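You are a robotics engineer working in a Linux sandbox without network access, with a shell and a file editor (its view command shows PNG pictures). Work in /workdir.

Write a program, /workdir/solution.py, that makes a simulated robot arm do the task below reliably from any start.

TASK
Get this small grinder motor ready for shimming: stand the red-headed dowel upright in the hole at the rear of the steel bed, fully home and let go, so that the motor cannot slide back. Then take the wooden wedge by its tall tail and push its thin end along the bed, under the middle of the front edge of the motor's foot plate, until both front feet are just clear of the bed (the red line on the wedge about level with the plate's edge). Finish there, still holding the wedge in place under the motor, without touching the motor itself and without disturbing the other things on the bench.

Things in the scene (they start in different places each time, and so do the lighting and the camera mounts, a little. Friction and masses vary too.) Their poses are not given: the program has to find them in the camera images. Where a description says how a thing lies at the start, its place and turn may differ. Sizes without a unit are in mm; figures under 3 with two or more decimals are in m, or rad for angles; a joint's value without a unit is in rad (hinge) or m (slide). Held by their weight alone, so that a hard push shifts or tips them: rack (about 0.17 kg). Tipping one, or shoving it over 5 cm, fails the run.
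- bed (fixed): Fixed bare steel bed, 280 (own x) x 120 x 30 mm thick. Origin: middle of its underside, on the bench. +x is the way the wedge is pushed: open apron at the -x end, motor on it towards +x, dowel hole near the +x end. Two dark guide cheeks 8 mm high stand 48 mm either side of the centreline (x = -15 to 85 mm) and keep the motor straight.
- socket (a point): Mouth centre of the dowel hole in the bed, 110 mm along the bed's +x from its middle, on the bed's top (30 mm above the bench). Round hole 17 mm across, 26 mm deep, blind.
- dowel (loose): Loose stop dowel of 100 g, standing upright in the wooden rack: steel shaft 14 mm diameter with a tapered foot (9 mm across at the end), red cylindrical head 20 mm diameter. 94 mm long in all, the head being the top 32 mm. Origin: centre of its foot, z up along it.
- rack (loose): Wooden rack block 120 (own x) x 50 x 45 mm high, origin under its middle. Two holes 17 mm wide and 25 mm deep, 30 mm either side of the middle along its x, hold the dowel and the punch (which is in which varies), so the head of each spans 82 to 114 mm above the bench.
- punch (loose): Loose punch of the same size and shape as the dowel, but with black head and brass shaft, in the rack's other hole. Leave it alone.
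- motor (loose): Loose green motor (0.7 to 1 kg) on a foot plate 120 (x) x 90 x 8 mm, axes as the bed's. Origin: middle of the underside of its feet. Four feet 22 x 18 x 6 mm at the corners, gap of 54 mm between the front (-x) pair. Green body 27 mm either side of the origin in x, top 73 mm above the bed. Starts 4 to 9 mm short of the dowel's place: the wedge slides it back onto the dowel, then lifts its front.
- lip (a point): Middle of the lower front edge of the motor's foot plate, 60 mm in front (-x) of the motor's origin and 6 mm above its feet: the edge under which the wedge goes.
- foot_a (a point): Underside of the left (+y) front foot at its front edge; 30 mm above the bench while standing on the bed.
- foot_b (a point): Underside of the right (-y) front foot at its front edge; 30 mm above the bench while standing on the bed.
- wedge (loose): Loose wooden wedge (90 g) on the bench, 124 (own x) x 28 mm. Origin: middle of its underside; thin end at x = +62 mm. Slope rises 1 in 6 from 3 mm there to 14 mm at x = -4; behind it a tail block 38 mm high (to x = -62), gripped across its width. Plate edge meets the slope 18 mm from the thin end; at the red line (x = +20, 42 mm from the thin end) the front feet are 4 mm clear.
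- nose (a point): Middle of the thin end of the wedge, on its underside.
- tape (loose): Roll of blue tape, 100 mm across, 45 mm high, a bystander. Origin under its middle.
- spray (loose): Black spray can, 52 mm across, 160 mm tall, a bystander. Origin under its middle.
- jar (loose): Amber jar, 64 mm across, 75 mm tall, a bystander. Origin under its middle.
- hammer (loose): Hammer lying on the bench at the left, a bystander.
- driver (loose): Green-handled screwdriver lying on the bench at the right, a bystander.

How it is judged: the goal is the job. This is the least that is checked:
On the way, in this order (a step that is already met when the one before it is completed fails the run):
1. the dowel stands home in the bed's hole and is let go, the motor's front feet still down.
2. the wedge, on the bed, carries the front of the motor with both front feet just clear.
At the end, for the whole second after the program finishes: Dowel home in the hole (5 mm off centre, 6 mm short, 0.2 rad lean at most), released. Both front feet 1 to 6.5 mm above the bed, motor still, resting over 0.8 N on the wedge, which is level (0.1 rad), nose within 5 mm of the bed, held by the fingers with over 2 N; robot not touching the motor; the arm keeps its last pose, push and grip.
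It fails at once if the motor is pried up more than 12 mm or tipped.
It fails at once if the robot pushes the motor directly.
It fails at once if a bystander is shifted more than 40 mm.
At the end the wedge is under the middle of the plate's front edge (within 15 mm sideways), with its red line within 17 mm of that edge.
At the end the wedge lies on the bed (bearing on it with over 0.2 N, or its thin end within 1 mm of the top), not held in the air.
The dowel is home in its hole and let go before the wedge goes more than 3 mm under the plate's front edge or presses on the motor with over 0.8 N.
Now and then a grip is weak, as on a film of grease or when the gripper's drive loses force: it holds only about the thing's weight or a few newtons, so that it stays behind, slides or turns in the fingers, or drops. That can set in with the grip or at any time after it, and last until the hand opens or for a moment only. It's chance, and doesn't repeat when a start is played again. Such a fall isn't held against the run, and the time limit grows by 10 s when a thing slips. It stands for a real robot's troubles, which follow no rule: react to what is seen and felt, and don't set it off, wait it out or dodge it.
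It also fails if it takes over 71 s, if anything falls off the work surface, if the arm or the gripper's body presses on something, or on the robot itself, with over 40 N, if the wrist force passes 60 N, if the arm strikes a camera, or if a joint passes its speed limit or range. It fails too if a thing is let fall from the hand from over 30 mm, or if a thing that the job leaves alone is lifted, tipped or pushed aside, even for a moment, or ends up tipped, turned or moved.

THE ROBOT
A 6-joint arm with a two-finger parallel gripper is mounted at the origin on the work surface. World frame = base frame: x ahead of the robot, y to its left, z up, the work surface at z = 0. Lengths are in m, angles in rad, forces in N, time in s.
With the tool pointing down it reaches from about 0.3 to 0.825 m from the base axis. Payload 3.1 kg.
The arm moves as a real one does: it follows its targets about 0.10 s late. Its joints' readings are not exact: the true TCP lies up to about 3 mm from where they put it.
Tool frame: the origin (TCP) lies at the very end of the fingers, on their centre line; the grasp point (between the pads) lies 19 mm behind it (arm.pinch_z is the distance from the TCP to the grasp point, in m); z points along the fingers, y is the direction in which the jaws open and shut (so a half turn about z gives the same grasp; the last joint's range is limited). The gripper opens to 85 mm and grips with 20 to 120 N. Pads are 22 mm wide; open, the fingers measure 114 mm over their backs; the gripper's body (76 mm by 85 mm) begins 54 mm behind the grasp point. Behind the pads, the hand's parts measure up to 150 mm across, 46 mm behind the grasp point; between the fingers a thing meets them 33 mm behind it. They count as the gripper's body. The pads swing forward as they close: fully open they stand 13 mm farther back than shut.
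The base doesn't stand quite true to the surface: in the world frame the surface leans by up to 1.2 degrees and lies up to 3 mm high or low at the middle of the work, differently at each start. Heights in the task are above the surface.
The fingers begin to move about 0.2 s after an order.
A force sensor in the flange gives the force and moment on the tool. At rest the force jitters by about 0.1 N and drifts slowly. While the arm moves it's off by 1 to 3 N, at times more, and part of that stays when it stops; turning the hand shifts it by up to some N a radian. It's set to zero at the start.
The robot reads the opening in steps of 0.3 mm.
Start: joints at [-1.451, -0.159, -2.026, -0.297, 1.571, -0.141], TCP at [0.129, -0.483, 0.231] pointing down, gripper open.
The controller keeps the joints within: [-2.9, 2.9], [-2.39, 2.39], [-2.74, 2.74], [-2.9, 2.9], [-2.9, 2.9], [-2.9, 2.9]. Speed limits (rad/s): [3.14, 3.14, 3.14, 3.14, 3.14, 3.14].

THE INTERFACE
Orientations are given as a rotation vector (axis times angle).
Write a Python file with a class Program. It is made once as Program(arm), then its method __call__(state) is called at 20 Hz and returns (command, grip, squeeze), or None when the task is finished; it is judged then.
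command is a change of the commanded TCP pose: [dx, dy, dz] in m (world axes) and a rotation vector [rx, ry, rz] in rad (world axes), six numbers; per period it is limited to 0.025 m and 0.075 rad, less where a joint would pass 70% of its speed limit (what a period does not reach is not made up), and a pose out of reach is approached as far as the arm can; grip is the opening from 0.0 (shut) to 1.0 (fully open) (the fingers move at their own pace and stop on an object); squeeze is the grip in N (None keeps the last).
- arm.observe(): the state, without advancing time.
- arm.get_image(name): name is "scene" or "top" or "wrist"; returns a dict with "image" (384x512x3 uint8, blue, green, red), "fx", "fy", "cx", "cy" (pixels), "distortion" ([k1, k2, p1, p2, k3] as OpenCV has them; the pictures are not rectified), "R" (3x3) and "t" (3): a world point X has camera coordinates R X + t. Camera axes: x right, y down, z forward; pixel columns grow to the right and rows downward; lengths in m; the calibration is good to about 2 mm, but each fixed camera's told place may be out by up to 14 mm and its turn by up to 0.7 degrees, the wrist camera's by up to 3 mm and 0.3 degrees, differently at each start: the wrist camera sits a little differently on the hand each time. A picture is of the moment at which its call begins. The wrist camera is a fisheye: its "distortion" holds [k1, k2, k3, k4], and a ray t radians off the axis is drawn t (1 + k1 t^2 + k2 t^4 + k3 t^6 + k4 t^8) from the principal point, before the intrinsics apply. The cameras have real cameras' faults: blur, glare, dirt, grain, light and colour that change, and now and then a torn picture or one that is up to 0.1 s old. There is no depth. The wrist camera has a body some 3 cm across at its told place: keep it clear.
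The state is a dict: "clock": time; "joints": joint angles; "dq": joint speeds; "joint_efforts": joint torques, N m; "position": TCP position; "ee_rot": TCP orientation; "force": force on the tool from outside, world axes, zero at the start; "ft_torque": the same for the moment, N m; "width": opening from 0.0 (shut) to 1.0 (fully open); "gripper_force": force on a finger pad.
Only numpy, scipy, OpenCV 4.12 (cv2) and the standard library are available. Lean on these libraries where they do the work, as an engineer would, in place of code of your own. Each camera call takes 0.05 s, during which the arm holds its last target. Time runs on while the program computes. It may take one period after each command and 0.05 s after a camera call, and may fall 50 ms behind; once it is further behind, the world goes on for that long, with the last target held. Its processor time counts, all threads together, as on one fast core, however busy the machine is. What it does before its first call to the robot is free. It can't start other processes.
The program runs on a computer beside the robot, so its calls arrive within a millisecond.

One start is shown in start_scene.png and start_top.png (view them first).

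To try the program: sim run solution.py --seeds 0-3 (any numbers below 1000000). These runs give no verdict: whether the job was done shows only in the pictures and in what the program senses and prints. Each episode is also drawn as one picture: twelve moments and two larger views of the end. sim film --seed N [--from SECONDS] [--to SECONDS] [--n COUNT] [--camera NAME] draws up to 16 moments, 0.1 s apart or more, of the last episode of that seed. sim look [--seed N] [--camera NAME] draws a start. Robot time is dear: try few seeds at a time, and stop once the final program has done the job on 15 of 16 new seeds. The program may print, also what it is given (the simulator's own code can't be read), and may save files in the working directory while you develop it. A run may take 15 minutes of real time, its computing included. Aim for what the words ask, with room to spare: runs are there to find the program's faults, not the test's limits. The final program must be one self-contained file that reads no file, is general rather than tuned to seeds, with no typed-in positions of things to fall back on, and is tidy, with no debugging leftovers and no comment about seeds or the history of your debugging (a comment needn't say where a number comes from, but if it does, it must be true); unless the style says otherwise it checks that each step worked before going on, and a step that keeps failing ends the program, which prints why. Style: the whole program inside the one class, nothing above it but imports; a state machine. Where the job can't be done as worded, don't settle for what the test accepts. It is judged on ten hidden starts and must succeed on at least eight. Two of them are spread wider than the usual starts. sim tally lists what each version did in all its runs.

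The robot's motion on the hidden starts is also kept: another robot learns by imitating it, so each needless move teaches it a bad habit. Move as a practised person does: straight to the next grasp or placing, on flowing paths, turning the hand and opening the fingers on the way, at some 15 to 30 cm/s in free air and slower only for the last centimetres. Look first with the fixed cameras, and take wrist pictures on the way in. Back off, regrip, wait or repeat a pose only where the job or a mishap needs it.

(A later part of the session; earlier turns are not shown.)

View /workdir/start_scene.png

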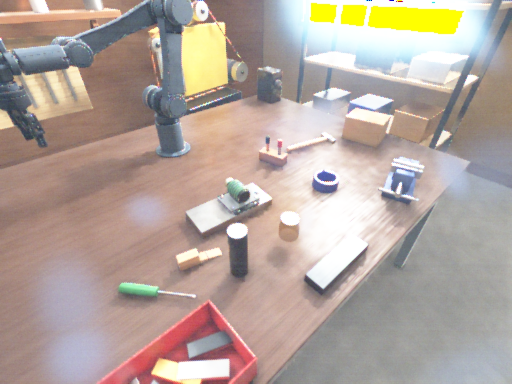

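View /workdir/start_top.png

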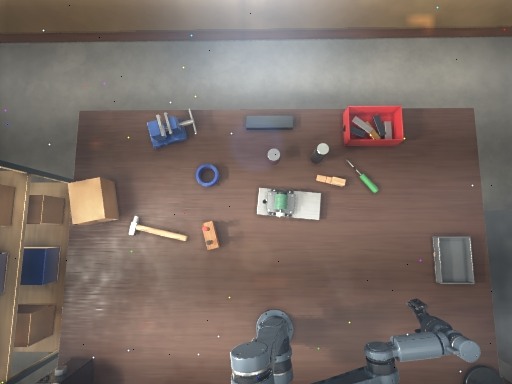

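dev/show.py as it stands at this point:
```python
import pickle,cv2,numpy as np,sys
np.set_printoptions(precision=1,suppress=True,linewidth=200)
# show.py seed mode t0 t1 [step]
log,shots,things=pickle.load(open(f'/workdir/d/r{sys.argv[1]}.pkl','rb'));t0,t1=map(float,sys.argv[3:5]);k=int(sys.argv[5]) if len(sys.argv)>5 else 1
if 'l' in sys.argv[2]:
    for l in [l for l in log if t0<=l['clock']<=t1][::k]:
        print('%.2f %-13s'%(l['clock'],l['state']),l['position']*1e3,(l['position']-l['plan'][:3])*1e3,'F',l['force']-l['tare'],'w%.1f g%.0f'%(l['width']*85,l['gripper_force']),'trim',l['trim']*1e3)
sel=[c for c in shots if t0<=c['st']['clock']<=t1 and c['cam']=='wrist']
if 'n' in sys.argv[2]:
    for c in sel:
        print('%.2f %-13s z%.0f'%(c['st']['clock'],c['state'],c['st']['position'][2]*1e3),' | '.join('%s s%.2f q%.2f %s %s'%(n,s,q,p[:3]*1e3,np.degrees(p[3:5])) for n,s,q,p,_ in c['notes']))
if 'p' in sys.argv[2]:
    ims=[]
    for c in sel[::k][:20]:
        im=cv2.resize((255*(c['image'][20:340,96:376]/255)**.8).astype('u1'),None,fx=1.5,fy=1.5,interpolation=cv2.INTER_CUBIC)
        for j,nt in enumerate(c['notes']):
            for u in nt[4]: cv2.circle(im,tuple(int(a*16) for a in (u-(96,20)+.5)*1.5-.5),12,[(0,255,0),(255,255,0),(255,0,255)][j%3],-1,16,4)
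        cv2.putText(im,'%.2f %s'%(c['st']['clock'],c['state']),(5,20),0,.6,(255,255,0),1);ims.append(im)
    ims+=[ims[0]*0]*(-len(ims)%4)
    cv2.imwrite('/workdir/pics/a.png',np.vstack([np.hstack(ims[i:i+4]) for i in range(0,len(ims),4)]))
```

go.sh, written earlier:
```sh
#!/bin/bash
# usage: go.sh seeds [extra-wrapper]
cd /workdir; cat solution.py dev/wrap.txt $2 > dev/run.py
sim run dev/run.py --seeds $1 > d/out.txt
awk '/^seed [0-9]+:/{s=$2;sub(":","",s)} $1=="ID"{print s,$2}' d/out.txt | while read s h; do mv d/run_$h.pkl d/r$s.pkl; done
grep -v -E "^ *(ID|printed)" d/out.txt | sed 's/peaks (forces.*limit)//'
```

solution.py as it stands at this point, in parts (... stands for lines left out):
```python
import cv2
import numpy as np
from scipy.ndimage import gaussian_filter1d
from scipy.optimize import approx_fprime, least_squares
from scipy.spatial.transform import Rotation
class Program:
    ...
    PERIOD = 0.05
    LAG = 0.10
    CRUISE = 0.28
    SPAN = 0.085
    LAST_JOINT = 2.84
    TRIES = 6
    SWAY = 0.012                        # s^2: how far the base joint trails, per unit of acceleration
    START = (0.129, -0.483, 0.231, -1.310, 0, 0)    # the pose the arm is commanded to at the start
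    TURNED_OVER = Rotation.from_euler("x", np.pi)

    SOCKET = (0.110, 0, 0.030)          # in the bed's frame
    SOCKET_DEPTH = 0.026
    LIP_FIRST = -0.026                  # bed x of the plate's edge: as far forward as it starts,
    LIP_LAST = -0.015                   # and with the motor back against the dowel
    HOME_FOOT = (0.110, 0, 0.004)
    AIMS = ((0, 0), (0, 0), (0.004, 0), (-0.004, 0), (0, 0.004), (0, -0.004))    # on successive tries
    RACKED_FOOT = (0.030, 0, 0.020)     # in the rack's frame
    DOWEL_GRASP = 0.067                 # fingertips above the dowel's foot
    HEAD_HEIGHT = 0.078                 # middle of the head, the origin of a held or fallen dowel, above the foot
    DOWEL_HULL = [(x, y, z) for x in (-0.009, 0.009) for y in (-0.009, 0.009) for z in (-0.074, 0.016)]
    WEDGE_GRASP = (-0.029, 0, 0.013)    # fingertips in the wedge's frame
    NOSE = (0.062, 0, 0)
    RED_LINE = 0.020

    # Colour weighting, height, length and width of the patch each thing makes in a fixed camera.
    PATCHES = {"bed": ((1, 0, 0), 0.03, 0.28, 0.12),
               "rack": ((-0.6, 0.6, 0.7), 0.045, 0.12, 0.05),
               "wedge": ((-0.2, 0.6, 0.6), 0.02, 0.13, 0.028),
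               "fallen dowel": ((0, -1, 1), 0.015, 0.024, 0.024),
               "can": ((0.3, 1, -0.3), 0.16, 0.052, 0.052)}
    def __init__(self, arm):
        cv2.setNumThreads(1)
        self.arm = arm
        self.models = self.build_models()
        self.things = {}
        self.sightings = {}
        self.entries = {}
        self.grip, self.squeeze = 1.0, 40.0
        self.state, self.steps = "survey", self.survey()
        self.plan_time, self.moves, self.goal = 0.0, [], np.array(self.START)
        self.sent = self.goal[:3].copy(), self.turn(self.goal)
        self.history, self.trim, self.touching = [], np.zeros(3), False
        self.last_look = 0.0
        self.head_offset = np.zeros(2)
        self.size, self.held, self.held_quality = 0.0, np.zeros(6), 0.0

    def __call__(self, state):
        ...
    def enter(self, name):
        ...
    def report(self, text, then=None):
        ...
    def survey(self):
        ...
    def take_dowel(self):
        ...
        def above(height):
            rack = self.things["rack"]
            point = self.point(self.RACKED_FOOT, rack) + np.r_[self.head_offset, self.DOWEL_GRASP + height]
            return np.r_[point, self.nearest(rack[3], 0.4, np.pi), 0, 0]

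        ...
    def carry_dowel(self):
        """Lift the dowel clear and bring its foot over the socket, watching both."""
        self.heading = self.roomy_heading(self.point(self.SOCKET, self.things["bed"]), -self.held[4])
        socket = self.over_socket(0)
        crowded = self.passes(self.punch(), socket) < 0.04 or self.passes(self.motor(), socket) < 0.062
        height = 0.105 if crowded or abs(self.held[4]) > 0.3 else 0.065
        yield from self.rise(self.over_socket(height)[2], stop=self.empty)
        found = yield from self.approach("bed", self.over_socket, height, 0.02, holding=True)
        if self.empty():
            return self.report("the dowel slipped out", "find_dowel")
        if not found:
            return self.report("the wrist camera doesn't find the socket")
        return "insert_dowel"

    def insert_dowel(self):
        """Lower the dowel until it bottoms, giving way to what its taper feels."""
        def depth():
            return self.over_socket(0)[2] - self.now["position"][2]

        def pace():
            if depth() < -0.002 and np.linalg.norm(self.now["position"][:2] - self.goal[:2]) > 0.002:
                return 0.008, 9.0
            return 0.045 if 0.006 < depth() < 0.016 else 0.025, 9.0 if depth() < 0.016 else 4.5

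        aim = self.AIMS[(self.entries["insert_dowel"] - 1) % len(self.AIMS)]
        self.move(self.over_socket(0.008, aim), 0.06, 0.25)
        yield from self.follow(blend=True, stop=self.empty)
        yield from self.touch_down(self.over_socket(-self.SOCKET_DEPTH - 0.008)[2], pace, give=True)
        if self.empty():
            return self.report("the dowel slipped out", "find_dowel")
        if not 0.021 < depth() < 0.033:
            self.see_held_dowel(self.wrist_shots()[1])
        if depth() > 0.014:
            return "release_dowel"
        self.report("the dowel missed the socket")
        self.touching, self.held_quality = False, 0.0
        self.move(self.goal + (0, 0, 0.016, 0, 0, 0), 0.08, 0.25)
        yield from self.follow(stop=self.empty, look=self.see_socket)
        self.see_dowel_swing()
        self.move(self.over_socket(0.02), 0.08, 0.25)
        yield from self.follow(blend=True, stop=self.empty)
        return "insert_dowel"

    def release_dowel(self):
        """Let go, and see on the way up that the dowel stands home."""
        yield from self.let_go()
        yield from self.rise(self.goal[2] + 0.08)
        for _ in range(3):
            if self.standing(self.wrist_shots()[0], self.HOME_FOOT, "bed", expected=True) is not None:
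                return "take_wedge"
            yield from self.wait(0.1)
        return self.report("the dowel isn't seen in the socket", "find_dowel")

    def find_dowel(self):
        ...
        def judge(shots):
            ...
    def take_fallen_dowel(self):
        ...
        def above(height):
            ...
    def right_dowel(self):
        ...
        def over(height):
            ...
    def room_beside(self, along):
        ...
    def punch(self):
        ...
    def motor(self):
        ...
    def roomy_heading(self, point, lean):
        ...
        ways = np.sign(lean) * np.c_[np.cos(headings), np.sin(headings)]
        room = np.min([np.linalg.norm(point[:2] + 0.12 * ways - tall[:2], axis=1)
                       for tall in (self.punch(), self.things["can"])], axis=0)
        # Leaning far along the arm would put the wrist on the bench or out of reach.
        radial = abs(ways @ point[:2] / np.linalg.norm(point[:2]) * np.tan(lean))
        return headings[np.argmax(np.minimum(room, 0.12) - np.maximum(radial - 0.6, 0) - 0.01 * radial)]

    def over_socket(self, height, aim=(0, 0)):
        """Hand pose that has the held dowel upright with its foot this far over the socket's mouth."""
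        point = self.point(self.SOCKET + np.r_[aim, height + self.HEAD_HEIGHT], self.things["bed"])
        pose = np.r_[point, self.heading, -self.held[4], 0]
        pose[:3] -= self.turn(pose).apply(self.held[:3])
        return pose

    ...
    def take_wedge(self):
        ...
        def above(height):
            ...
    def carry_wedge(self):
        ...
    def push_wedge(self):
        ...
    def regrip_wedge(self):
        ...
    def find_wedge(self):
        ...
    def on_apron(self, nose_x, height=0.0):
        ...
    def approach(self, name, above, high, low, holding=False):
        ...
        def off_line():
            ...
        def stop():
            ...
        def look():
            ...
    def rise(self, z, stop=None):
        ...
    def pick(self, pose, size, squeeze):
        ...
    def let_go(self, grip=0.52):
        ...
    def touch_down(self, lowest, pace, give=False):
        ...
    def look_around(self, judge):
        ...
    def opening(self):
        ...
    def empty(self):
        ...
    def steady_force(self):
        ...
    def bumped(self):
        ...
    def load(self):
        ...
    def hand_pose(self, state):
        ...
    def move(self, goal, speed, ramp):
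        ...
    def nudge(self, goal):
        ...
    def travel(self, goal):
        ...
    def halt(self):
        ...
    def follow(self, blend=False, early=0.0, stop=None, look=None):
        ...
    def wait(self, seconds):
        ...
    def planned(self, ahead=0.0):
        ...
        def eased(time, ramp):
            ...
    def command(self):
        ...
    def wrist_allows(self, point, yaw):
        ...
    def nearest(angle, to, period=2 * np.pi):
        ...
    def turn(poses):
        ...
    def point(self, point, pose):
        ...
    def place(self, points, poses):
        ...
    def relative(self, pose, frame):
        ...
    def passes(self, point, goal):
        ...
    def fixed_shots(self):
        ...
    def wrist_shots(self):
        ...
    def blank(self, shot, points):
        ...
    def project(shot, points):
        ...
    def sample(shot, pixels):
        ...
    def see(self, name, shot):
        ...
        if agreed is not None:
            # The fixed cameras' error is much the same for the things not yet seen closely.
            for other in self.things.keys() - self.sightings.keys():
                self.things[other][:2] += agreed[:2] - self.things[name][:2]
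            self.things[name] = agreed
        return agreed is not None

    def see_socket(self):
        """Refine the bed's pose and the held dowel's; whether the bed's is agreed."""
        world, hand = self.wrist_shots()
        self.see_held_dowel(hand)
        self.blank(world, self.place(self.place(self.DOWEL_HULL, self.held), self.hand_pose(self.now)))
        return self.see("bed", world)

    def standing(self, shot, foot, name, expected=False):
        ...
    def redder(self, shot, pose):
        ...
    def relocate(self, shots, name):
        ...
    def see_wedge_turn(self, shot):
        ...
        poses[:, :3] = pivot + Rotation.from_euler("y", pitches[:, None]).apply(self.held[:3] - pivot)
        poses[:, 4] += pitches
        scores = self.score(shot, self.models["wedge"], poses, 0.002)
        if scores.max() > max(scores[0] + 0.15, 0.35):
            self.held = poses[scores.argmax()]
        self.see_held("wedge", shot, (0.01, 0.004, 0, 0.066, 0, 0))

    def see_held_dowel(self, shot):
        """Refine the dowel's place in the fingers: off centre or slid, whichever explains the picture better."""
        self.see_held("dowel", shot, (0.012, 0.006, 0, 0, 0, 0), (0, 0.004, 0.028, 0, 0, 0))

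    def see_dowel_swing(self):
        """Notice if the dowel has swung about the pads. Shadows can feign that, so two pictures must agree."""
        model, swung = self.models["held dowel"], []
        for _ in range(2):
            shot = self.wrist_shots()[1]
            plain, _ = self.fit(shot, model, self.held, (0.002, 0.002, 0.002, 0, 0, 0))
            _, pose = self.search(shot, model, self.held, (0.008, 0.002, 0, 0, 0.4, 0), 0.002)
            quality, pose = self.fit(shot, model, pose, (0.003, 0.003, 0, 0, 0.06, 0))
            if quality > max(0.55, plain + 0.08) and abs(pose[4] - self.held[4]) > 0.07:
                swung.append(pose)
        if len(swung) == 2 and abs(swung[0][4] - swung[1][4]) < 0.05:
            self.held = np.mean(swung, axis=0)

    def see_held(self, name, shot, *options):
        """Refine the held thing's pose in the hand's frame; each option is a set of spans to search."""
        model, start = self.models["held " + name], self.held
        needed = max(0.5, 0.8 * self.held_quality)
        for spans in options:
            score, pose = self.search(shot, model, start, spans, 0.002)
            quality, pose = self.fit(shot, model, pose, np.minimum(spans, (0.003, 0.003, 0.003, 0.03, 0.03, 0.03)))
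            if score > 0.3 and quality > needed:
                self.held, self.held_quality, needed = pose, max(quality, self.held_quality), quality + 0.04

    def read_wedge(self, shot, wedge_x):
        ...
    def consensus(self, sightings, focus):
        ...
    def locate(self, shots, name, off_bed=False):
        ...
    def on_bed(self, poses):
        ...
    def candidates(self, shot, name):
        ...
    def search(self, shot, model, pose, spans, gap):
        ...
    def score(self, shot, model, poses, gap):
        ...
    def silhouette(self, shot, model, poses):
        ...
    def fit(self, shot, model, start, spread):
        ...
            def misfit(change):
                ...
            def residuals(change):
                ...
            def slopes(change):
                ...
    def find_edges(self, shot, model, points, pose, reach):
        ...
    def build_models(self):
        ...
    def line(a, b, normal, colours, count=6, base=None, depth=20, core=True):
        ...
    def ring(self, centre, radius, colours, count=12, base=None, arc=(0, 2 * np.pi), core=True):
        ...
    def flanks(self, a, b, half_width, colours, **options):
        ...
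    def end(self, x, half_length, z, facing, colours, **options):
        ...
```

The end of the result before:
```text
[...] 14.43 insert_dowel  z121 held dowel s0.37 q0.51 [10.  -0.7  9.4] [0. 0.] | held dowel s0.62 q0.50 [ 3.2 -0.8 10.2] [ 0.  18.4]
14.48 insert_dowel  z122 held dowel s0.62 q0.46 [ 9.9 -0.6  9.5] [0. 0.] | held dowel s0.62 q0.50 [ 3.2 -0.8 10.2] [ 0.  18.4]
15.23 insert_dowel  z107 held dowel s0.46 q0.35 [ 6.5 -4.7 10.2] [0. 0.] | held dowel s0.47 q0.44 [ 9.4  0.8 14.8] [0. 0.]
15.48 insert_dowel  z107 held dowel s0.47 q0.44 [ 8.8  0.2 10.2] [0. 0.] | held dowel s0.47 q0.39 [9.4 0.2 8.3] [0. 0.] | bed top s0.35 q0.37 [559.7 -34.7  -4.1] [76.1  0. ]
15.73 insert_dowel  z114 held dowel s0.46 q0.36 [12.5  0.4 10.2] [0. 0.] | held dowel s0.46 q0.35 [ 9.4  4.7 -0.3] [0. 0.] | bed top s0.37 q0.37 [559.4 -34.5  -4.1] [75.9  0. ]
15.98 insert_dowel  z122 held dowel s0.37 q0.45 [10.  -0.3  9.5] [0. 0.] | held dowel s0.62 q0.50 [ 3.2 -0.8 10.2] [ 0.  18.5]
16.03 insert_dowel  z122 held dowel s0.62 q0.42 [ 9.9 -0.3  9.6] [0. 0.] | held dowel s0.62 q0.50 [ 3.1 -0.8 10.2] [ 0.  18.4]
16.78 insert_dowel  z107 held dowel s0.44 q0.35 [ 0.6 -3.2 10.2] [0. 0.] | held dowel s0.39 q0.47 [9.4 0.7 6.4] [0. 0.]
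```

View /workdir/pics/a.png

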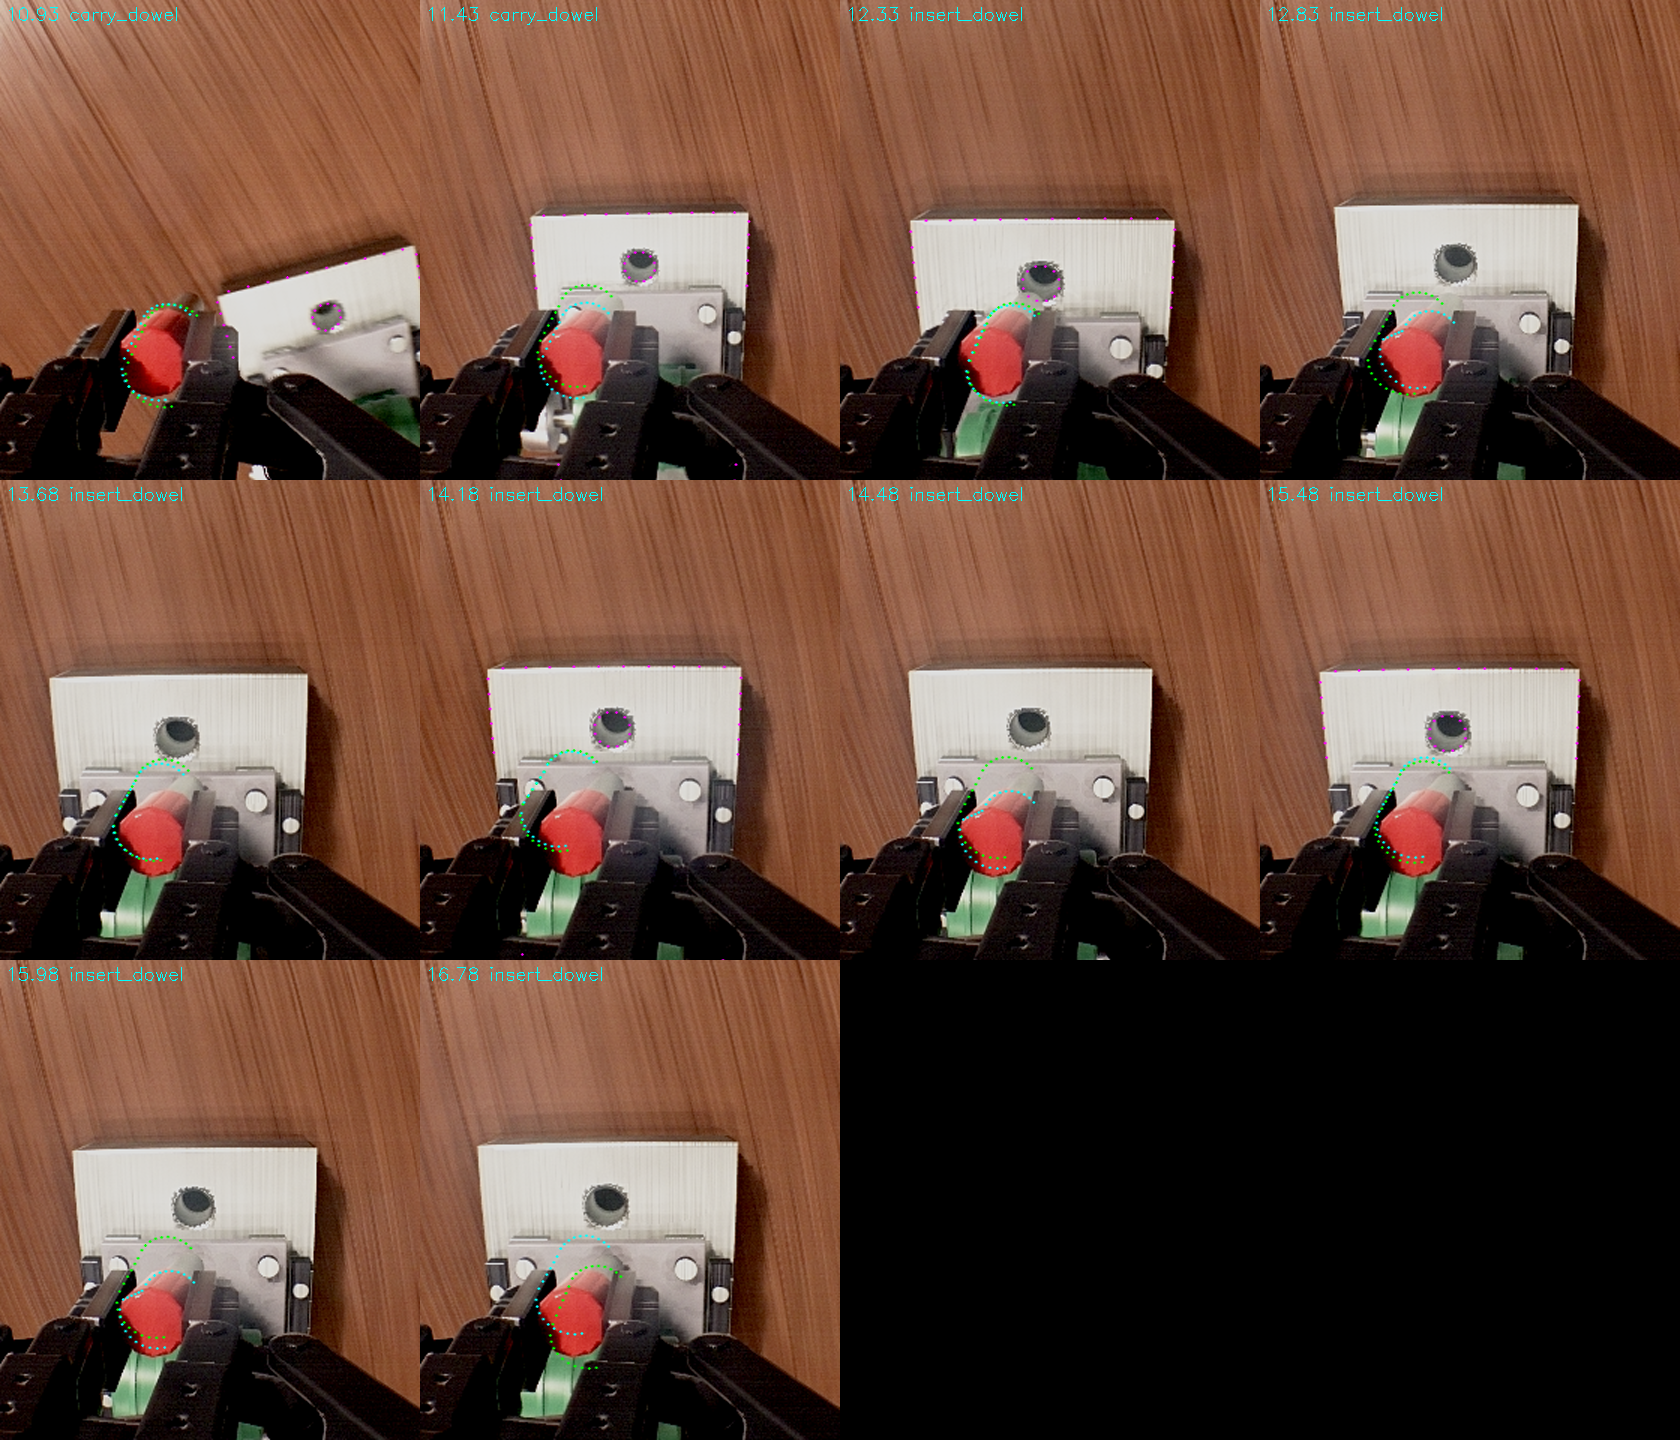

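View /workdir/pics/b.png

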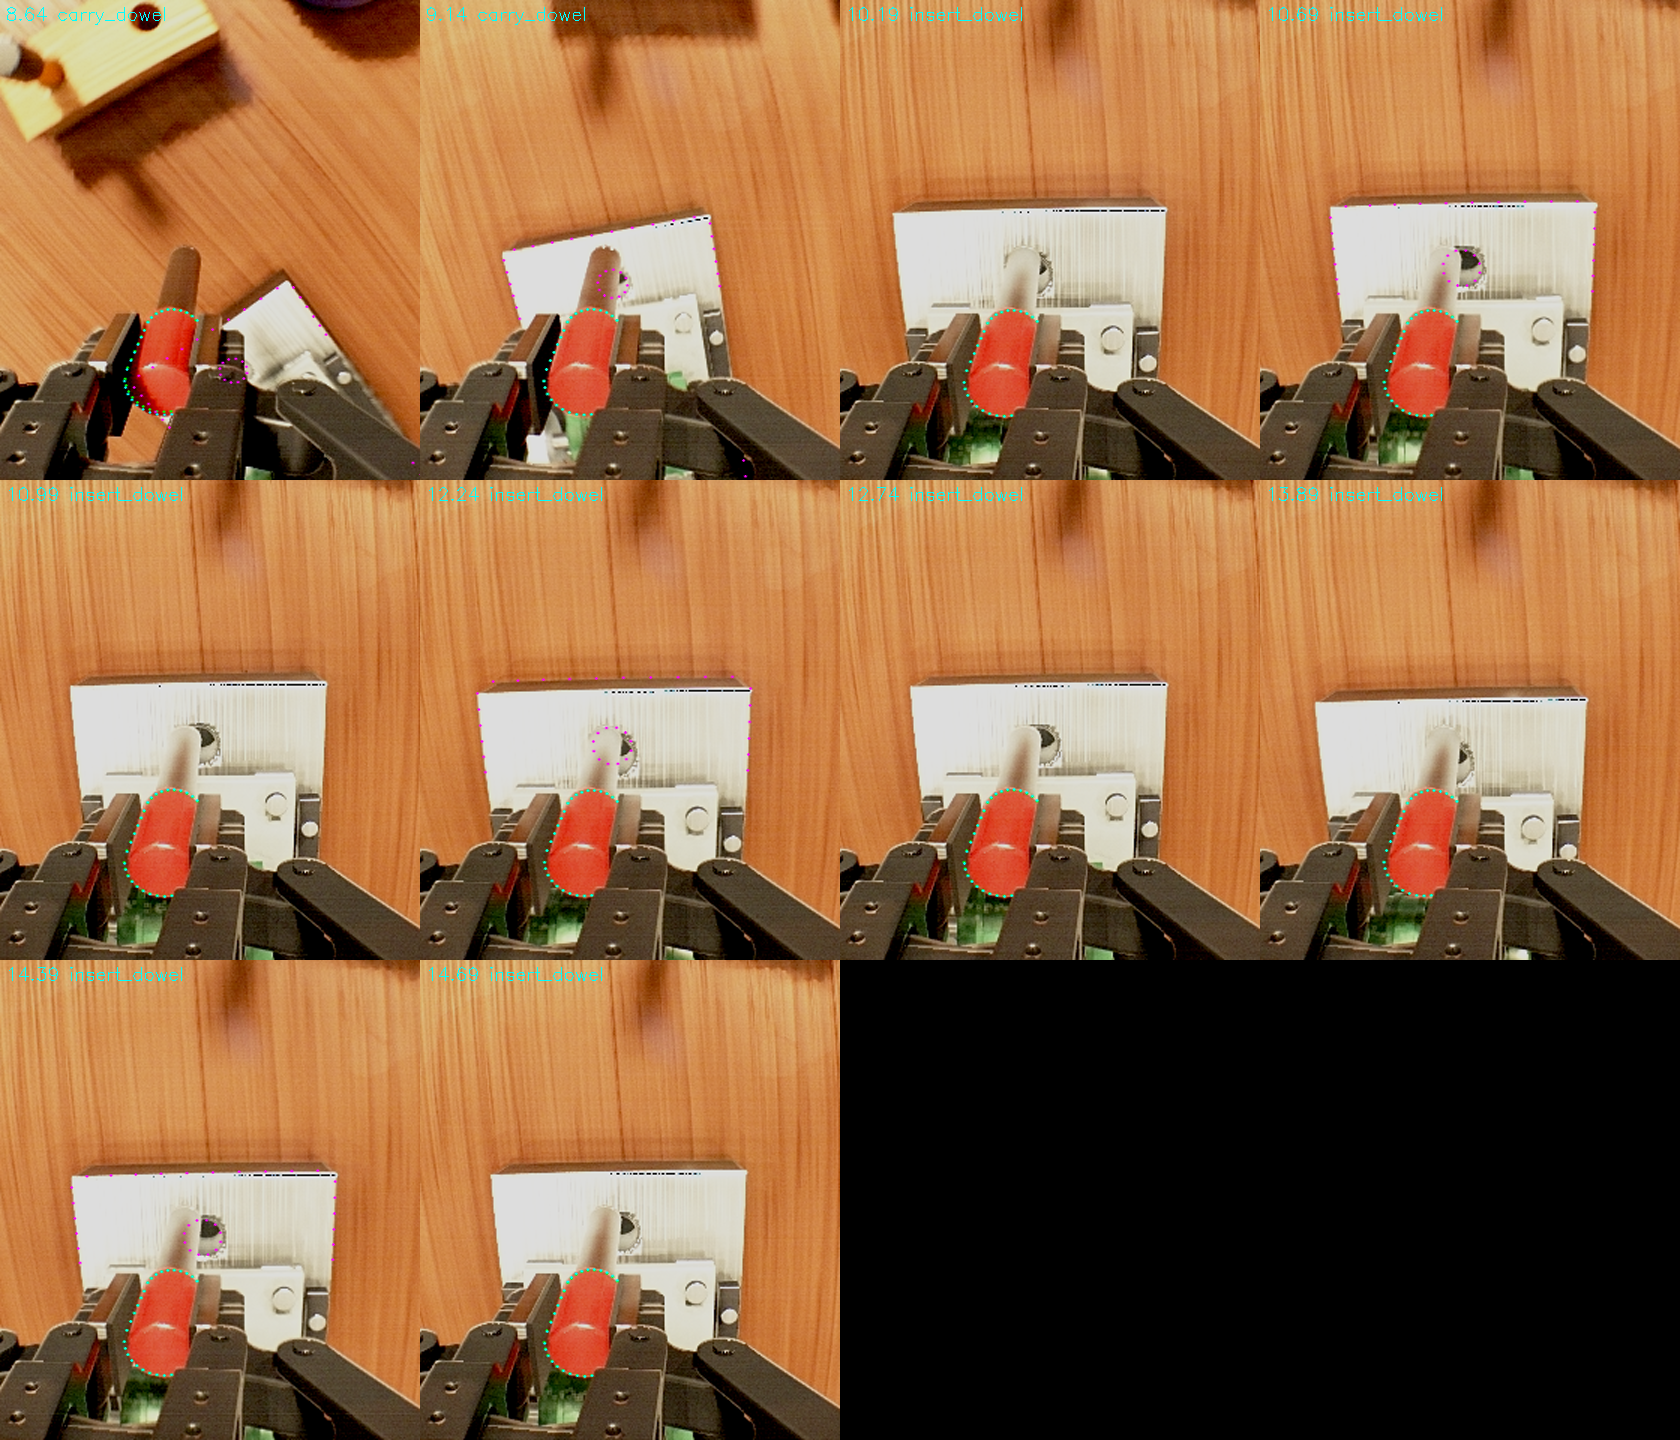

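```bash
cd /workdir && python3 - <<'E'
s=open('solution.py').read()
def rep(a,b):
    global s
    assert s.count(a)==1,(s.count(a),a)
    s=s.replace(a,b)
def cut(a,b,new=''):
    global s
    i=s.index(a);j=s.index(b,i);s=s[:i]+new+s[j:]
cut("    def see_dowel_swing(self)","    def see_held(self, name")
cut("    AIMS = ","    RACKED_FOOT")
rep("TRIES = 6","TRIES = 8")
cut("    def insert_dowel(self)","    def release_dowel",'''    def insert_dowel(self):
        """Lower the dowel until it bottoms, giving way to what its taper feels."""
        def pace():
            depth = self.depth()
            if depth < -0.002 and np.linalg.norm(self.now["position"][:2] - self.goal[:2]) > 0.002:
                return 0.008, 9.0
            return 0.045 if 0.006 < depth < 0.016 else 0.025, 9.0 if depth < 0.016 else 4.5

        self.move(self.over_socket(0.008), 0.06, 0.25)
        yield from self.follow(blend=True, stop=self.empty)
        yield from self.touch_down(self.over_socket(-self.SOCKET_DEPTH - 0.008)[2], pace, give=True)
        if self.empty():
            return self.report("the dowel slipped out", "find_dowel")
        if not 0.021 < self.depth() < 0.033:
            self.see_held("dowel", self.wrist_shots()[1], self.SLID)
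            yield from self.wait(0.1)
        return "release_dowel" if self.depth() > 0.014 else self.report("the dowel isn't in", "aim_dowel")

    def aim_dowel(self):
        """Lift the dowel and rock its foot towards the socket.

        A dowel swings only about the pads, along the bed, and the height at which it stopped tells
        the way: the motor's plate lies just short of the socket, the bare bed beyond it.
        """
        depth = self.depth()
        on_plate, on_bed = depth < -0.007, -0.007 <= depth < 0.003
        self.rock = 0.1 if on_plate else 0.06 if on_bed and self.rock == 0.1 else -0.07 * on_bed
        self.touching, height = False, max(0.02, 0.014 - depth)
        yield from self.rise(self.over_socket(height)[2], stop=self.empty)
        self.held[4] += self.rock
        self.move(self.over_socket(height), 0.08, 0.25)
        yield from self.follow(stop=self.empty, look=lambda: self.see_socket(refine_held=False))
        return "insert_dowel"

''')
cut("    def over_socket(self","        pose = np.r_[point, self.heading",'''    def depth(self):
        """How far the held dowel's foot is below the socket's mouth."""
        return self.over_socket(0)[2] - self.now["position"][2]

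    def over_socket(self, height):
        """Hand pose that has the held dowel upright with its foot this far over the socket's mouth."""
        point = self.point(self.SOCKET, self.things["bed"]) + (0, 0, height + self.HEAD_HEIGHT)
''')
cut("    def see_held_dowel(self","    def see_held(self, name")
rep('''    def see_socket(self):
''','''    def see_socket(self, refine_held=True):
''')
rep('''        self.see_held_dowel(hand)
''','''        if refine_held:
            self.see_held("dowel", hand, self.OFF_CENTRE, self.SLID)
''')
rep('''    WEDGE_GRASP =''','''    OFF_CENTRE = (0.012, 0.006, 0, 0, 0, 0)     # two ways in which the dowel may be out of place in the fingers
    SLID = (0, 0.004, 0.028, 0, 0, 0)
    WEDGE_GRASP =''')
rep('''        self.head_offset = np.zeros(2)
''','''        self.head_offset, self.rock = np.zeros(2), 0.0
''')
rep('''each option is a set of spans to search."""''','''of several sets of spans, the best fitting counts."""''')
open('solution.py','w').write(s)
s=open('dev/sw.txt').read();open('dev/sw.txt','w').write(s[:s.index("    def see_dowel_swing")])
E
(echo "SW=-0.18"; cat dev/sw.txt) > dev/sw1.txt; (echo "SW=0.16"; cat dev/sw.txt) > dev/sw2.txt
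dev/go.sh 47 dev/sw1.txt; dev/go.sh 36 dev/sw2.txt
```

```text
seed 47: ran (29.32 s, 0.12 s of it while the program computed)
  : {'wrist_N': 13.38, 'joint_speed': 0.43}
    9.9 s, insert_dowel: the dowel isn't in
    12.3 s, insert_dowel: the dowel isn't in
    14.7 s, insert_dowel: the dowel isn't in
    17.1 s, insert_dowel: the dowel isn't in
    19.6 s, insert_dowel: the dowel isn't in
    22.0 s, insert_dowel: the dowel isn't in
    24.5 s, insert_dowel: the dowel isn't in
    26.9 s, insert_dowel: the dowel isn't in
    28.0 s, aim_dowel: giving up: insert_dowel was tried 8 times
    take_dowel@0.0 carry_dowel@5.8 insert_dowel@8.2 (True 23.9) aim_dowel@9.9 insert_dowel@11.0 (True 27.1) aim_dowel@12.3 insert_dowel@13.4 (True 28.0) aim_dowel@14.7 insert_dowel@15.8 (True 24.0) aim_dowel@17.1 insert_dowel@18.2 (True 24.0) aim_dowel@19.6 insert_dowel@20.7 (True 24.1) aim_dowel@22.0 insert_dowel@23.1 (True 24.1) aim_dowel@24.5 insert_dowel@25.6 (True 24.1) aim_dowel@26.9 insert_dowel@28.0
     [-0.2 -0.8 -0.6]
seed 47 drawn, picture: /workdir/pics/film_124_47.png
1 run
seed 36: ran (23.17 s, 0.12 s of it while the program computed)
  : {'wrist_N': 11.84, 'joint_speed': 0.45}
    9.5 s, insert_dowel: the dowel isn't in
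    21.9 s, push_wedge: done: dowel home, wedge held at its red line
    take_dowel@0.0 carry_dowel@6.0 insert_dowel@8.6 (True 36.7) aim_dowel@9.5 insert_dowel@10.6 (True 12.3) release_dowel@12.0 [bed 0.90] take_wedge@12.8 carry_wedge@16.6 (True 8.6) push_wedge@19.3 None@21.9
    20/- 20/- 20/- 21/45 20/41 20/28 -/24 -/23 -/22 -/22 [-1.7 -3.3  6.1]
seed 36 drawn, picture: /workdir/pics/film_125_36.png
1 run
```

```bash
cd /workdir && python3 dev/show.py 47 np 7 13 1;  python3 dev/show.py 47 l 8.4 12.4 2
```

View /workdir/pics/a.png

```text
7.58 carry_dowel   z162 held dowel s0.53 q0.58 [-0.6 -2.1 10.2] [0. 0.] | held dowel s0.59 q0.27 [-2.1 -0.   3.4] [0. 0.] | bed top s0.35 q0.41 [555.2 -30.4   1.3] [74.4  0. ]
7.83 carry_dowel   z161 held dowel s0.59 q0.27 [ 1.4 -2.8 10.2] [0. 0.] | held dowel s0.59 q0.51 [-0.6  0.9  3. ] [0. 0.] | bed top s0.38 q0.43 [558.  -32.7  -0.4] [75.5  0. ]
8.07 carry_dowel   z153 held dowel s0.58 q0.65 [-4.3  0.2  3. ] [0. 0.] | held dowel s0.55 q0.54 [-0.6  0.9  3. ] [0. 0.] | bed top s0.42 q0.46 [560.7 -34.3  -2.5] [76.5  0. ]
9.78 insert_dowel  z94 held dowel s0.61 q0.27 [-4.3 -0.1 -0.2] [0. 0.]
10.28 aim_dowel     z96 bed top s0.37 q0.38 [560.4 -34.8  -4. ] [76.4  0. ]
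10.53 aim_dowel     z114 bed top s0.39 q0.40 [560.3 -34.5  -3.9] [76.3  0. ]
10.78 aim_dowel     z123 bed top s0.40 q0.37 [559.6 -34.4  -4.1] [76.  0.]
12.18 insert_dowel  z95 held dowel s0.61 q0.50 [-4.3  2.3 -3. ] [0. 0.]
12.68 aim_dowel     z96 bed top s0.37 q0.38 [560.9 -35.   -4.1] [76.6  0. ]
12.93 aim_dowel     z113 bed top s0.38 q0.38 [560.  -34.6  -4.1] [76.2  0. ]
8.43 insert_dowel  [589.8  73.  140.9] [ 2.8 -4.6 18. ] F [2.2 4.3 0.3] w18.7 g32 trim [0.  0.4 0.2]
8.53 insert_dowel  [589.1  74.4 129.1] [ 2.  -3.3 14.8] F [ 0.6 -0.9 -0.1] w18.7 g32 trim [-0.3  0.7  0.1]
8.62 insert_dowel  [587.8  75.8 118.5] [ 0.8 -1.8  8.1] F [ 0.2 -0.2 -0.5] w18.7 g32 trim [-0.3  0.8  0.1]
8.72 insert_dowel  [587.1  77.  112.3] [ 0.1 -0.6  4.7] F [ 0.2 -0.2 -0.5] w18.7 g32 trim [-0.3  0.7  0.1]
8.82 insert_dowel  [587.3  77.6 109.5] [ 0.2 -0.1  4.4] F [ 0.2 -0.4 -0. ] w18.7 g32 trim [-0.2  0.6  0.1]
8.93 insert_dowel  [588.   78.3 108.1] [0.9 0.6 4. ] F [-0.7  0.6  4.6] w18.7 g33 trim [-0.2  0.4  0. ]
9.03 insert_dowel  [588.6  78.9 107.5] [1.5 1.2 4.2] F [-1.   0.3  8.2] w18.7 g33 trim [-0.1  0.3  0. ]
9.12 insert_dowel  [588.9  79.3 107.2] [1.8 1.6 4.1] F [-0.8  0.   8.9] w18.7 g33 trim [-0.1  0.3  0. ]
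9.22 insert_dowel  [588.7  79.5 106.4] [1.6 1.9 3.8] F [ 0.5 -0.8  1.8] w18.7 g32 trim [-0.1  0.2  0. ]
9.32 insert_dowel  [586.8  80.8 103.3] [-0.2  3.2  3.1] F [0.7 0.6 0.1] w18.7 g32 trim [-0.1  0.2  0. ]
9.43 insert_dowel  [586.2  81.8 100.9] [-0.8  4.2  3.3] F [ 0.3  0.3 -0.5] w18.7 g32 trim [-0.   0.1  0. ]
9.53 insert_dowel  [586.3  81.5  98.5] [-0.7  3.8  3.4] F [ 0.4 -0.1 -0. ] w18.7 g32 trim [-0.   0.1  0. ]
9.62 insert_dowel  [586.5  81.2  96.1] [-0.6  3.6  5.5] F [-0.1  0.7 -0.5] w18.7 g32 trim [-0.   0.1  0. ]
9.72 insert_dowel  [587.7  81.3  94.1] [0.6 3.7 6.3] F [-0.5  0.9  7.9] w18.7 g33 trim [-0.   0.1  0. ]
9.88 insert_dowel  [587.4  81.3  89.6] [ 0.4  3.6 -4. ] F [ 4.   3.4 -3.5] w18.7 g32 trim [-0.  0.  0.]
9.97 aim_dowel     [586.9  81.   90.4] [-0.2  3.4 -3.7] F [4.9 3.9 0.5] w18.7 g33 trim [-0.  -0.4  0. ]
10.07 aim_dowel     [586.3  80.4  90.3] [-0.7  2.8 -7.2] F [6.1 3.6 0.2] w18.7 g33 trim [ 0.1 -0.6  0.4]
10.18 aim_dowel     [585.1  79.5  91.1] [ -2.    1.9 -13.4] F [ 7.9  2.9 -2. ] w18.7 g34 trim [ 0.2 -0.7  0.5]
10.28 aim_dowel     [584.2  79.   95.8] [ -2.9   1.4 -17. ] F [0.6 1.5 0.2] w18.7 g32 trim [ 0.5 -0.7  0.4]
10.43 aim_dowel     [584.1  78.1 104.7] [ -2.9   0.5 -15.1] F [ 0.2  1.6 -1.4] w18.7 g33 trim [ 0.7 -0.6  0.3]
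10.53 aim_dowel     [586.2  76.7 114.5] [-0.9 -1.  -8.7] F [ 0.2 -0.2 -0.3] w18.7 g33 trim [ 0.7 -0.4  0.2]
10.68 aim_dowel     [587.3  76.2 121.8] [ 0.3 -1.4 -1.9] F [-0.1 -0.  -0.6] w18.7 g33 trim [ 0.5 -0.2  0.2]
10.78 aim_dowel     [587.3  76.2 123.2] [ 0.2 -1.5 -0.5] F [ 0.3 -0.3 -0.6] w18.7 g33 trim [0.4 0.  0.2]
10.93 aim_dowel     [587.3  76.2 123.7] [ 0.2 -1.4 -0. ] F [ 0.5 -0.1 -0.8] w18.7 g33 trim [0.3 0.2 0.2]
11.03 insert_dowel  [587.3  76.2 123.9] [ 0.3 -1.4  0.3] F [ 0.4  0.1 -1. ] w18.7 g33 trim [0.2 0.3 0.1]
11.12 insert_dowel  [587.4  76.2 124. ] [ 0.2 -1.3  2.4] F [ 0.1 -0.2 -0.9] w18.7 g33 trim [0.1 0.4 0.1]
11.22 insert_dowel  [587.3  76.2 124. ] [ 0.1 -1.   7.3] F [-0.  -0.4 -0.8] w18.7 g33 trim [0.1 0.5 0. ]
11.32 insert_dowel  [590.   76.2 124.9] [ 2.7 -0.7 14.9] F [-0.7 -0.2  1.3] w18.7 g33 trim [-0.2  0.5  0. ]
11.43 insert_dowel  [589.8  76.4 118. ] [ 2.5 -0.4 10.8] F [-0.1  0.2 -0.1] w18.7 g33 trim [-0.5  0.5  0. ]
11.53 insert_dowel  [588.1  76.7 111.3] [ 0.8 -0.1  6.7] F [-0.3 -0.2  0.3] w18.7 g33 trim [-0.5  0.4  0. ]
11.62 insert_dowel  [587.8  76.7 107.8] [ 0.5 -0.   5.7] F [-0.3 -0.3  0.5] w18.7 g33 trim [-0.4  0.3 -0.2]
11.72 insert_dowel  [587.6  77.3 104.6] [0.2 0.6 4.9] F [0.1 0.4 1.7] w18.7 g33 trim [-0.4  0.2 -0.3]
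11.82 insert_dowel  [587.1  78.1 101.2] [-0.3  1.3  4. ] F [-0.   0.8  0.6] w18.7 g33 trim [-0.3  0.  -0.3]
11.93 insert_dowel  [587.   78.   98.4] [-0.3  1.2  3.7] F [-0.2  0.7  0.7] w18.7 g33 trim [-0.2 -0.1 -0.2]
12.03 insert_dowel  [587.   77.9  95.8] [-0.3  1.2  3.6] F [-0.3  0.6  1.3] w18.7 g33 trim [-0.1 -0.2 -0.2]
12.12 insert_dowel  [588.1  78.1  94.8] [0.7 1.3 4. ] F [-1.7  1.6  8.3] w18.7 g33 trim [-0.1 -0.2 -0.1]
12.28 insert_dowel  [589.1  78.3  94.6] [ 1.8  1.5 -0.1] F [-2.6  2.5 12.4] w18.7 g34 trim [-0.1 -0.1 -0.1]
12.38 aim_dowel     [589.   78.2  94.6] [ 1.6  1.5 -0.6] F [-1.9  2.5 13.9] w18.7 g34 trim [-0.2 -0.3 -0.3]
```

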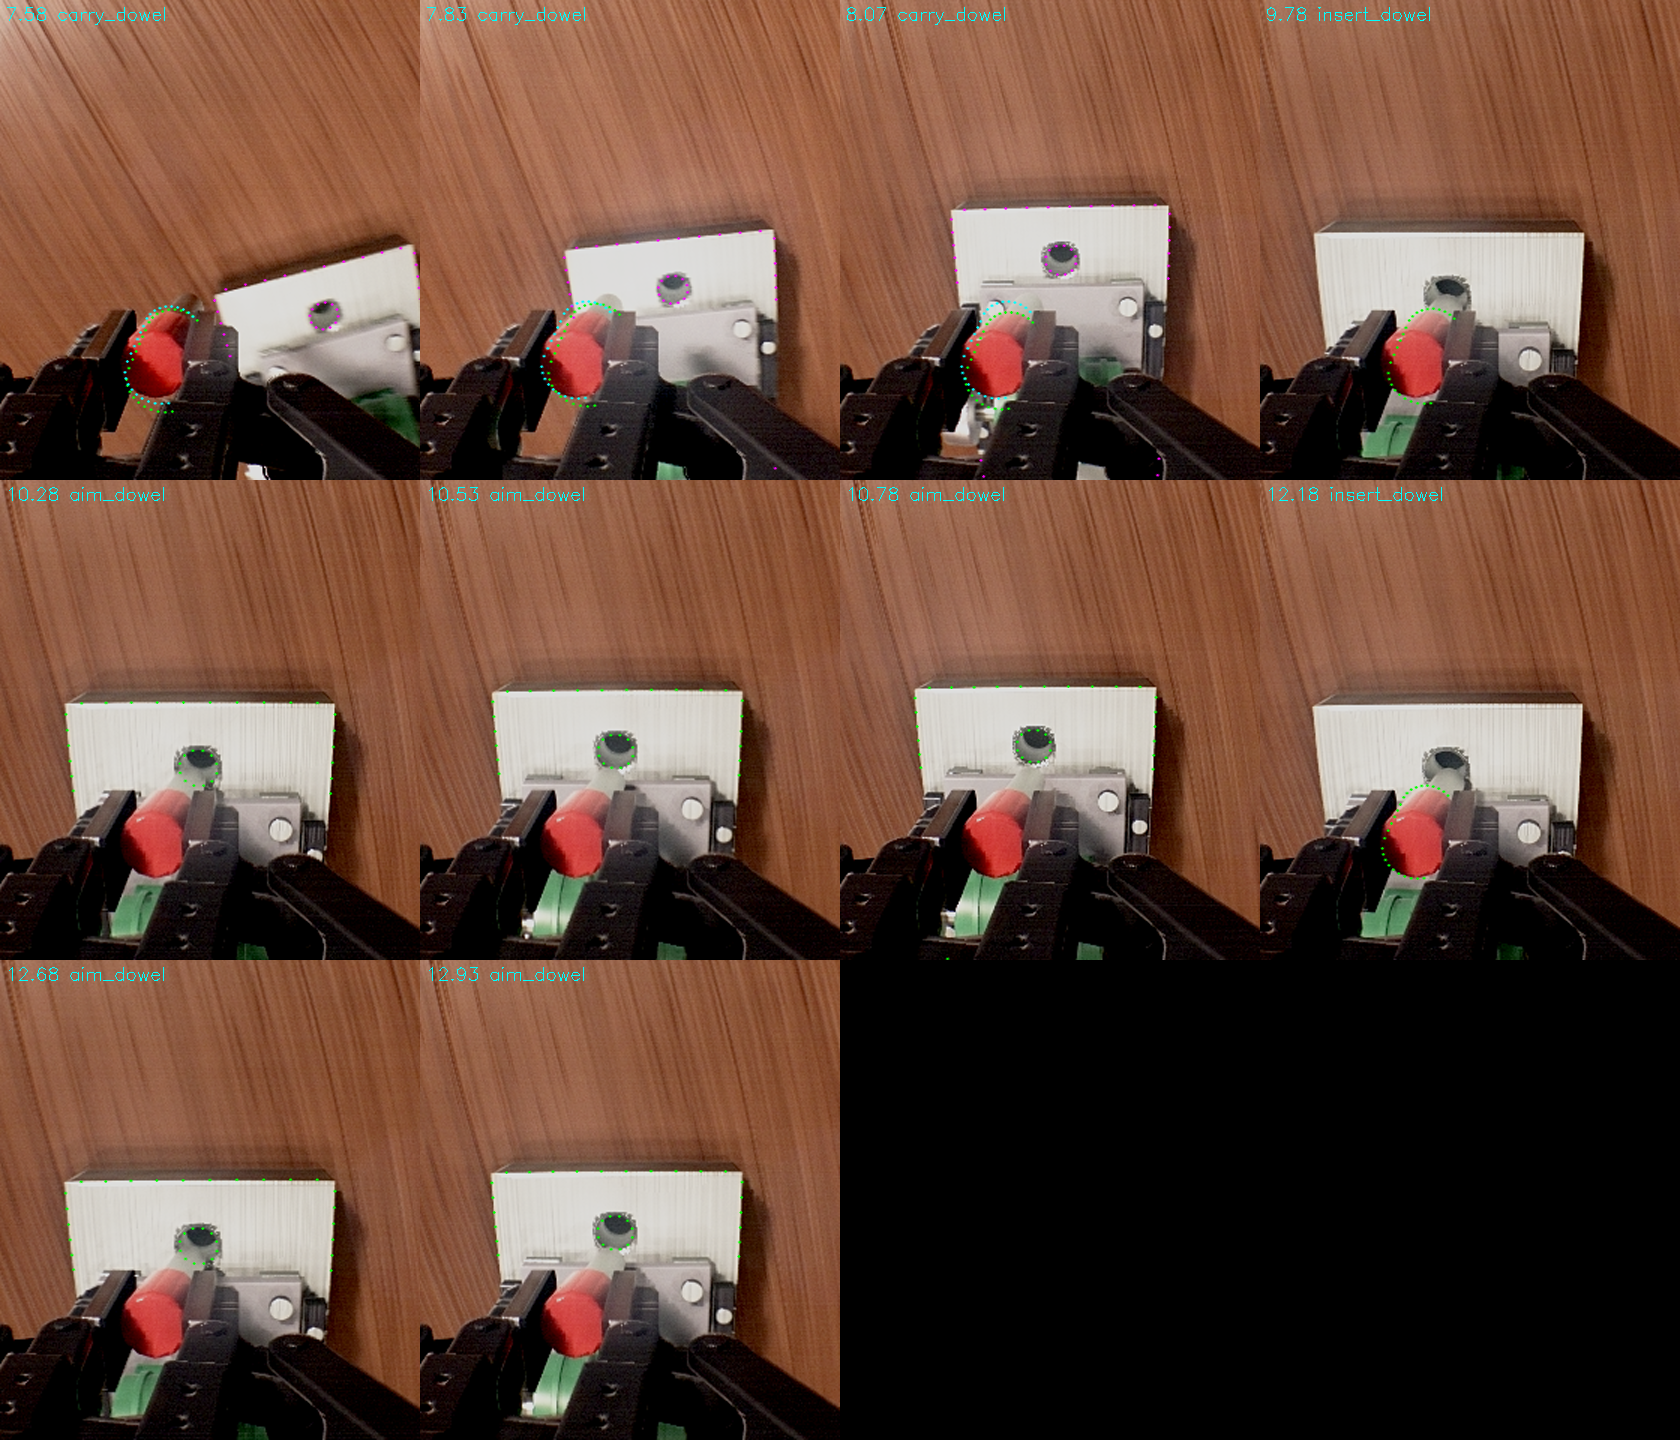

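```bash
cd /workdir && python3 - <<'E'
s=open('solution.py').read()
def rep(a,b):
    global s
    assert s.count(a)==1,(s.count(a),a)
    s=s.replace(a,b)
def cut(a,b,new=''):
    global s
    i=s.index(a);j=s.index(b,i);s=s[:i]+new+s[j:]
cut("    def aim_dowel(self)","    def release_dowel",'''    def aim_dowel(self):
        """Lift the dowel and rock its foot along the bed, the only way it can have swung between the pads.

        The tries widen to either side, but only forwards once the foot has stopped high, on the motor's plate.
        """
        self.misses.append((self.held[4], self.depth()))
        swings, depths = np.transpose(self.misses)
        self.touching, height = False, max(0.02, 0.014 - depths[-1])
        yield from self.rise(self.over_socket(height)[2], stop=self.empty)
        if depths.min() < -0.007 or len(swings) % 2 == 0:
            self.held[4] = swings.max() + 0.08
        elif len(swings) > 1 or depths[0] < 0.002:      # a foot that began to go in gets the same try again
            self.held[4] = swings.min() - 0.08
        self.move(self.over_socket(height), 0.08, 0.25)
        yield from self.follow(stop=self.empty, look=lambda: self.see_socket(refine_held=False))
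        return "insert_dowel"

''')
rep("self.head_offset, self.rock = np.zeros(2), 0.0","self.head_offset = np.zeros(2)")
rep('''        socket = self.over_socket(0)
''','''        socket, self.misses = self.over_socket(0), []
''')
rep("if self.depth() > 0.014 else","if self.depth() > 0.016 else")
open('solution.py','w').write(s)
E
dev/go.sh 47,41 dev/sw1.txt; dev/go.sh 42 dev/sw2.txt
```

```text
seed 47: ran (24.72 s, 0.17 s of it while the program computed)
  : {'wrist_N': 20.67, 'joint_speed': 0.43}
    8.9 s, insert_dowel: the dowel isn't in
    10.7 s, insert_dowel: the dowel isn't in
    23.4 s, push_wedge: done: dowel home, wedge held at its red line
    take_dowel@0.0 carry_dowel@5.8 insert_dowel@8.3 (True 46.3) aim_dowel@8.9 insert_dowel@10.0 (True 49.2) aim_dowel@10.7 insert_dowel@11.8 (True 11.3) release_dowel@13.4 [bed 1.00] take_wedge@14.2 carry_wedge@18.3 (True 10.1) push_wedge@21.3 None@23.4
    20/- 20/- 20/- 20/47 20/42 20/28 -/24 -/23 [-1.1 -3.7  4.5]
seed 41: ran (29.93 s, 0.18 s of it while the program computed)
  : {'wrist_N': 18.07, 'joint_speed': 0.45}
    6.9 s, carry_dowel: the dowel slipped out
    7.7 s, find_dowel: the dowel stands in the rack
    12.8 s, insert_dowel: the dowel isn't in
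    15.3 s, insert_dowel: the dowel isn't in
    28.6 s, push_wedge: done: dowel home, wedge held at its red line
    take_dowel@0.0 carry_dowel@6.4 find_dowel@6.9 [bed 0.00] [rack 0.95] take_dowel@7.7 carry_dowel@9.7 insert_dowel@12.3 (True 47.6) aim_dowel@12.8 insert_dowel@13.9 (True 34.2) aim_dowel@15.3 insert_dowel@16.4 (True 11.0) release_dowel@17.8 [bed 1.00] take_wedge@18.6 carry_wedge@23.0 (True 10.0) push_wedge@26.2 None@28.6
    18/- 20/- 20/53 20/40 20/40 20/27 -/23 -/23 -/23 [-0.6 -3.9  6. ]
seed 41 drawn, picture: /workdir/pics/film_127_41.png
seed 47 drawn, picture: /workdir/pics/film_127_47.png
2 run
seed 42: ran (22.81 s, 0.21 s of it while the program computed)
  : {'wrist_N': 10.86, 'joint_speed': 0.48}
    9.4 s, insert_dowel: the dowel isn't in
    21.5 s, push_wedge: done: dowel home, wedge held at its red line
    take_dowel@0.0 carry_dowel@5.9 insert_dowel@8.5 (True 37.6) aim_dowel@9.4 insert_dowel@10.5 (True 12.2) release_dowel@11.9 [bed 0.84] take_wedge@12.7 carry_wedge@16.5 (True 7.7) push_wedge@19.5 None@21.5
    20/- 20/- 20/- 21/44 20/41 21/28 -/24 -/23 [-0.4 -3.1  2. ]
seed 42 drawn, picture: /workdir/pics/film_128_42.png
1 run
```

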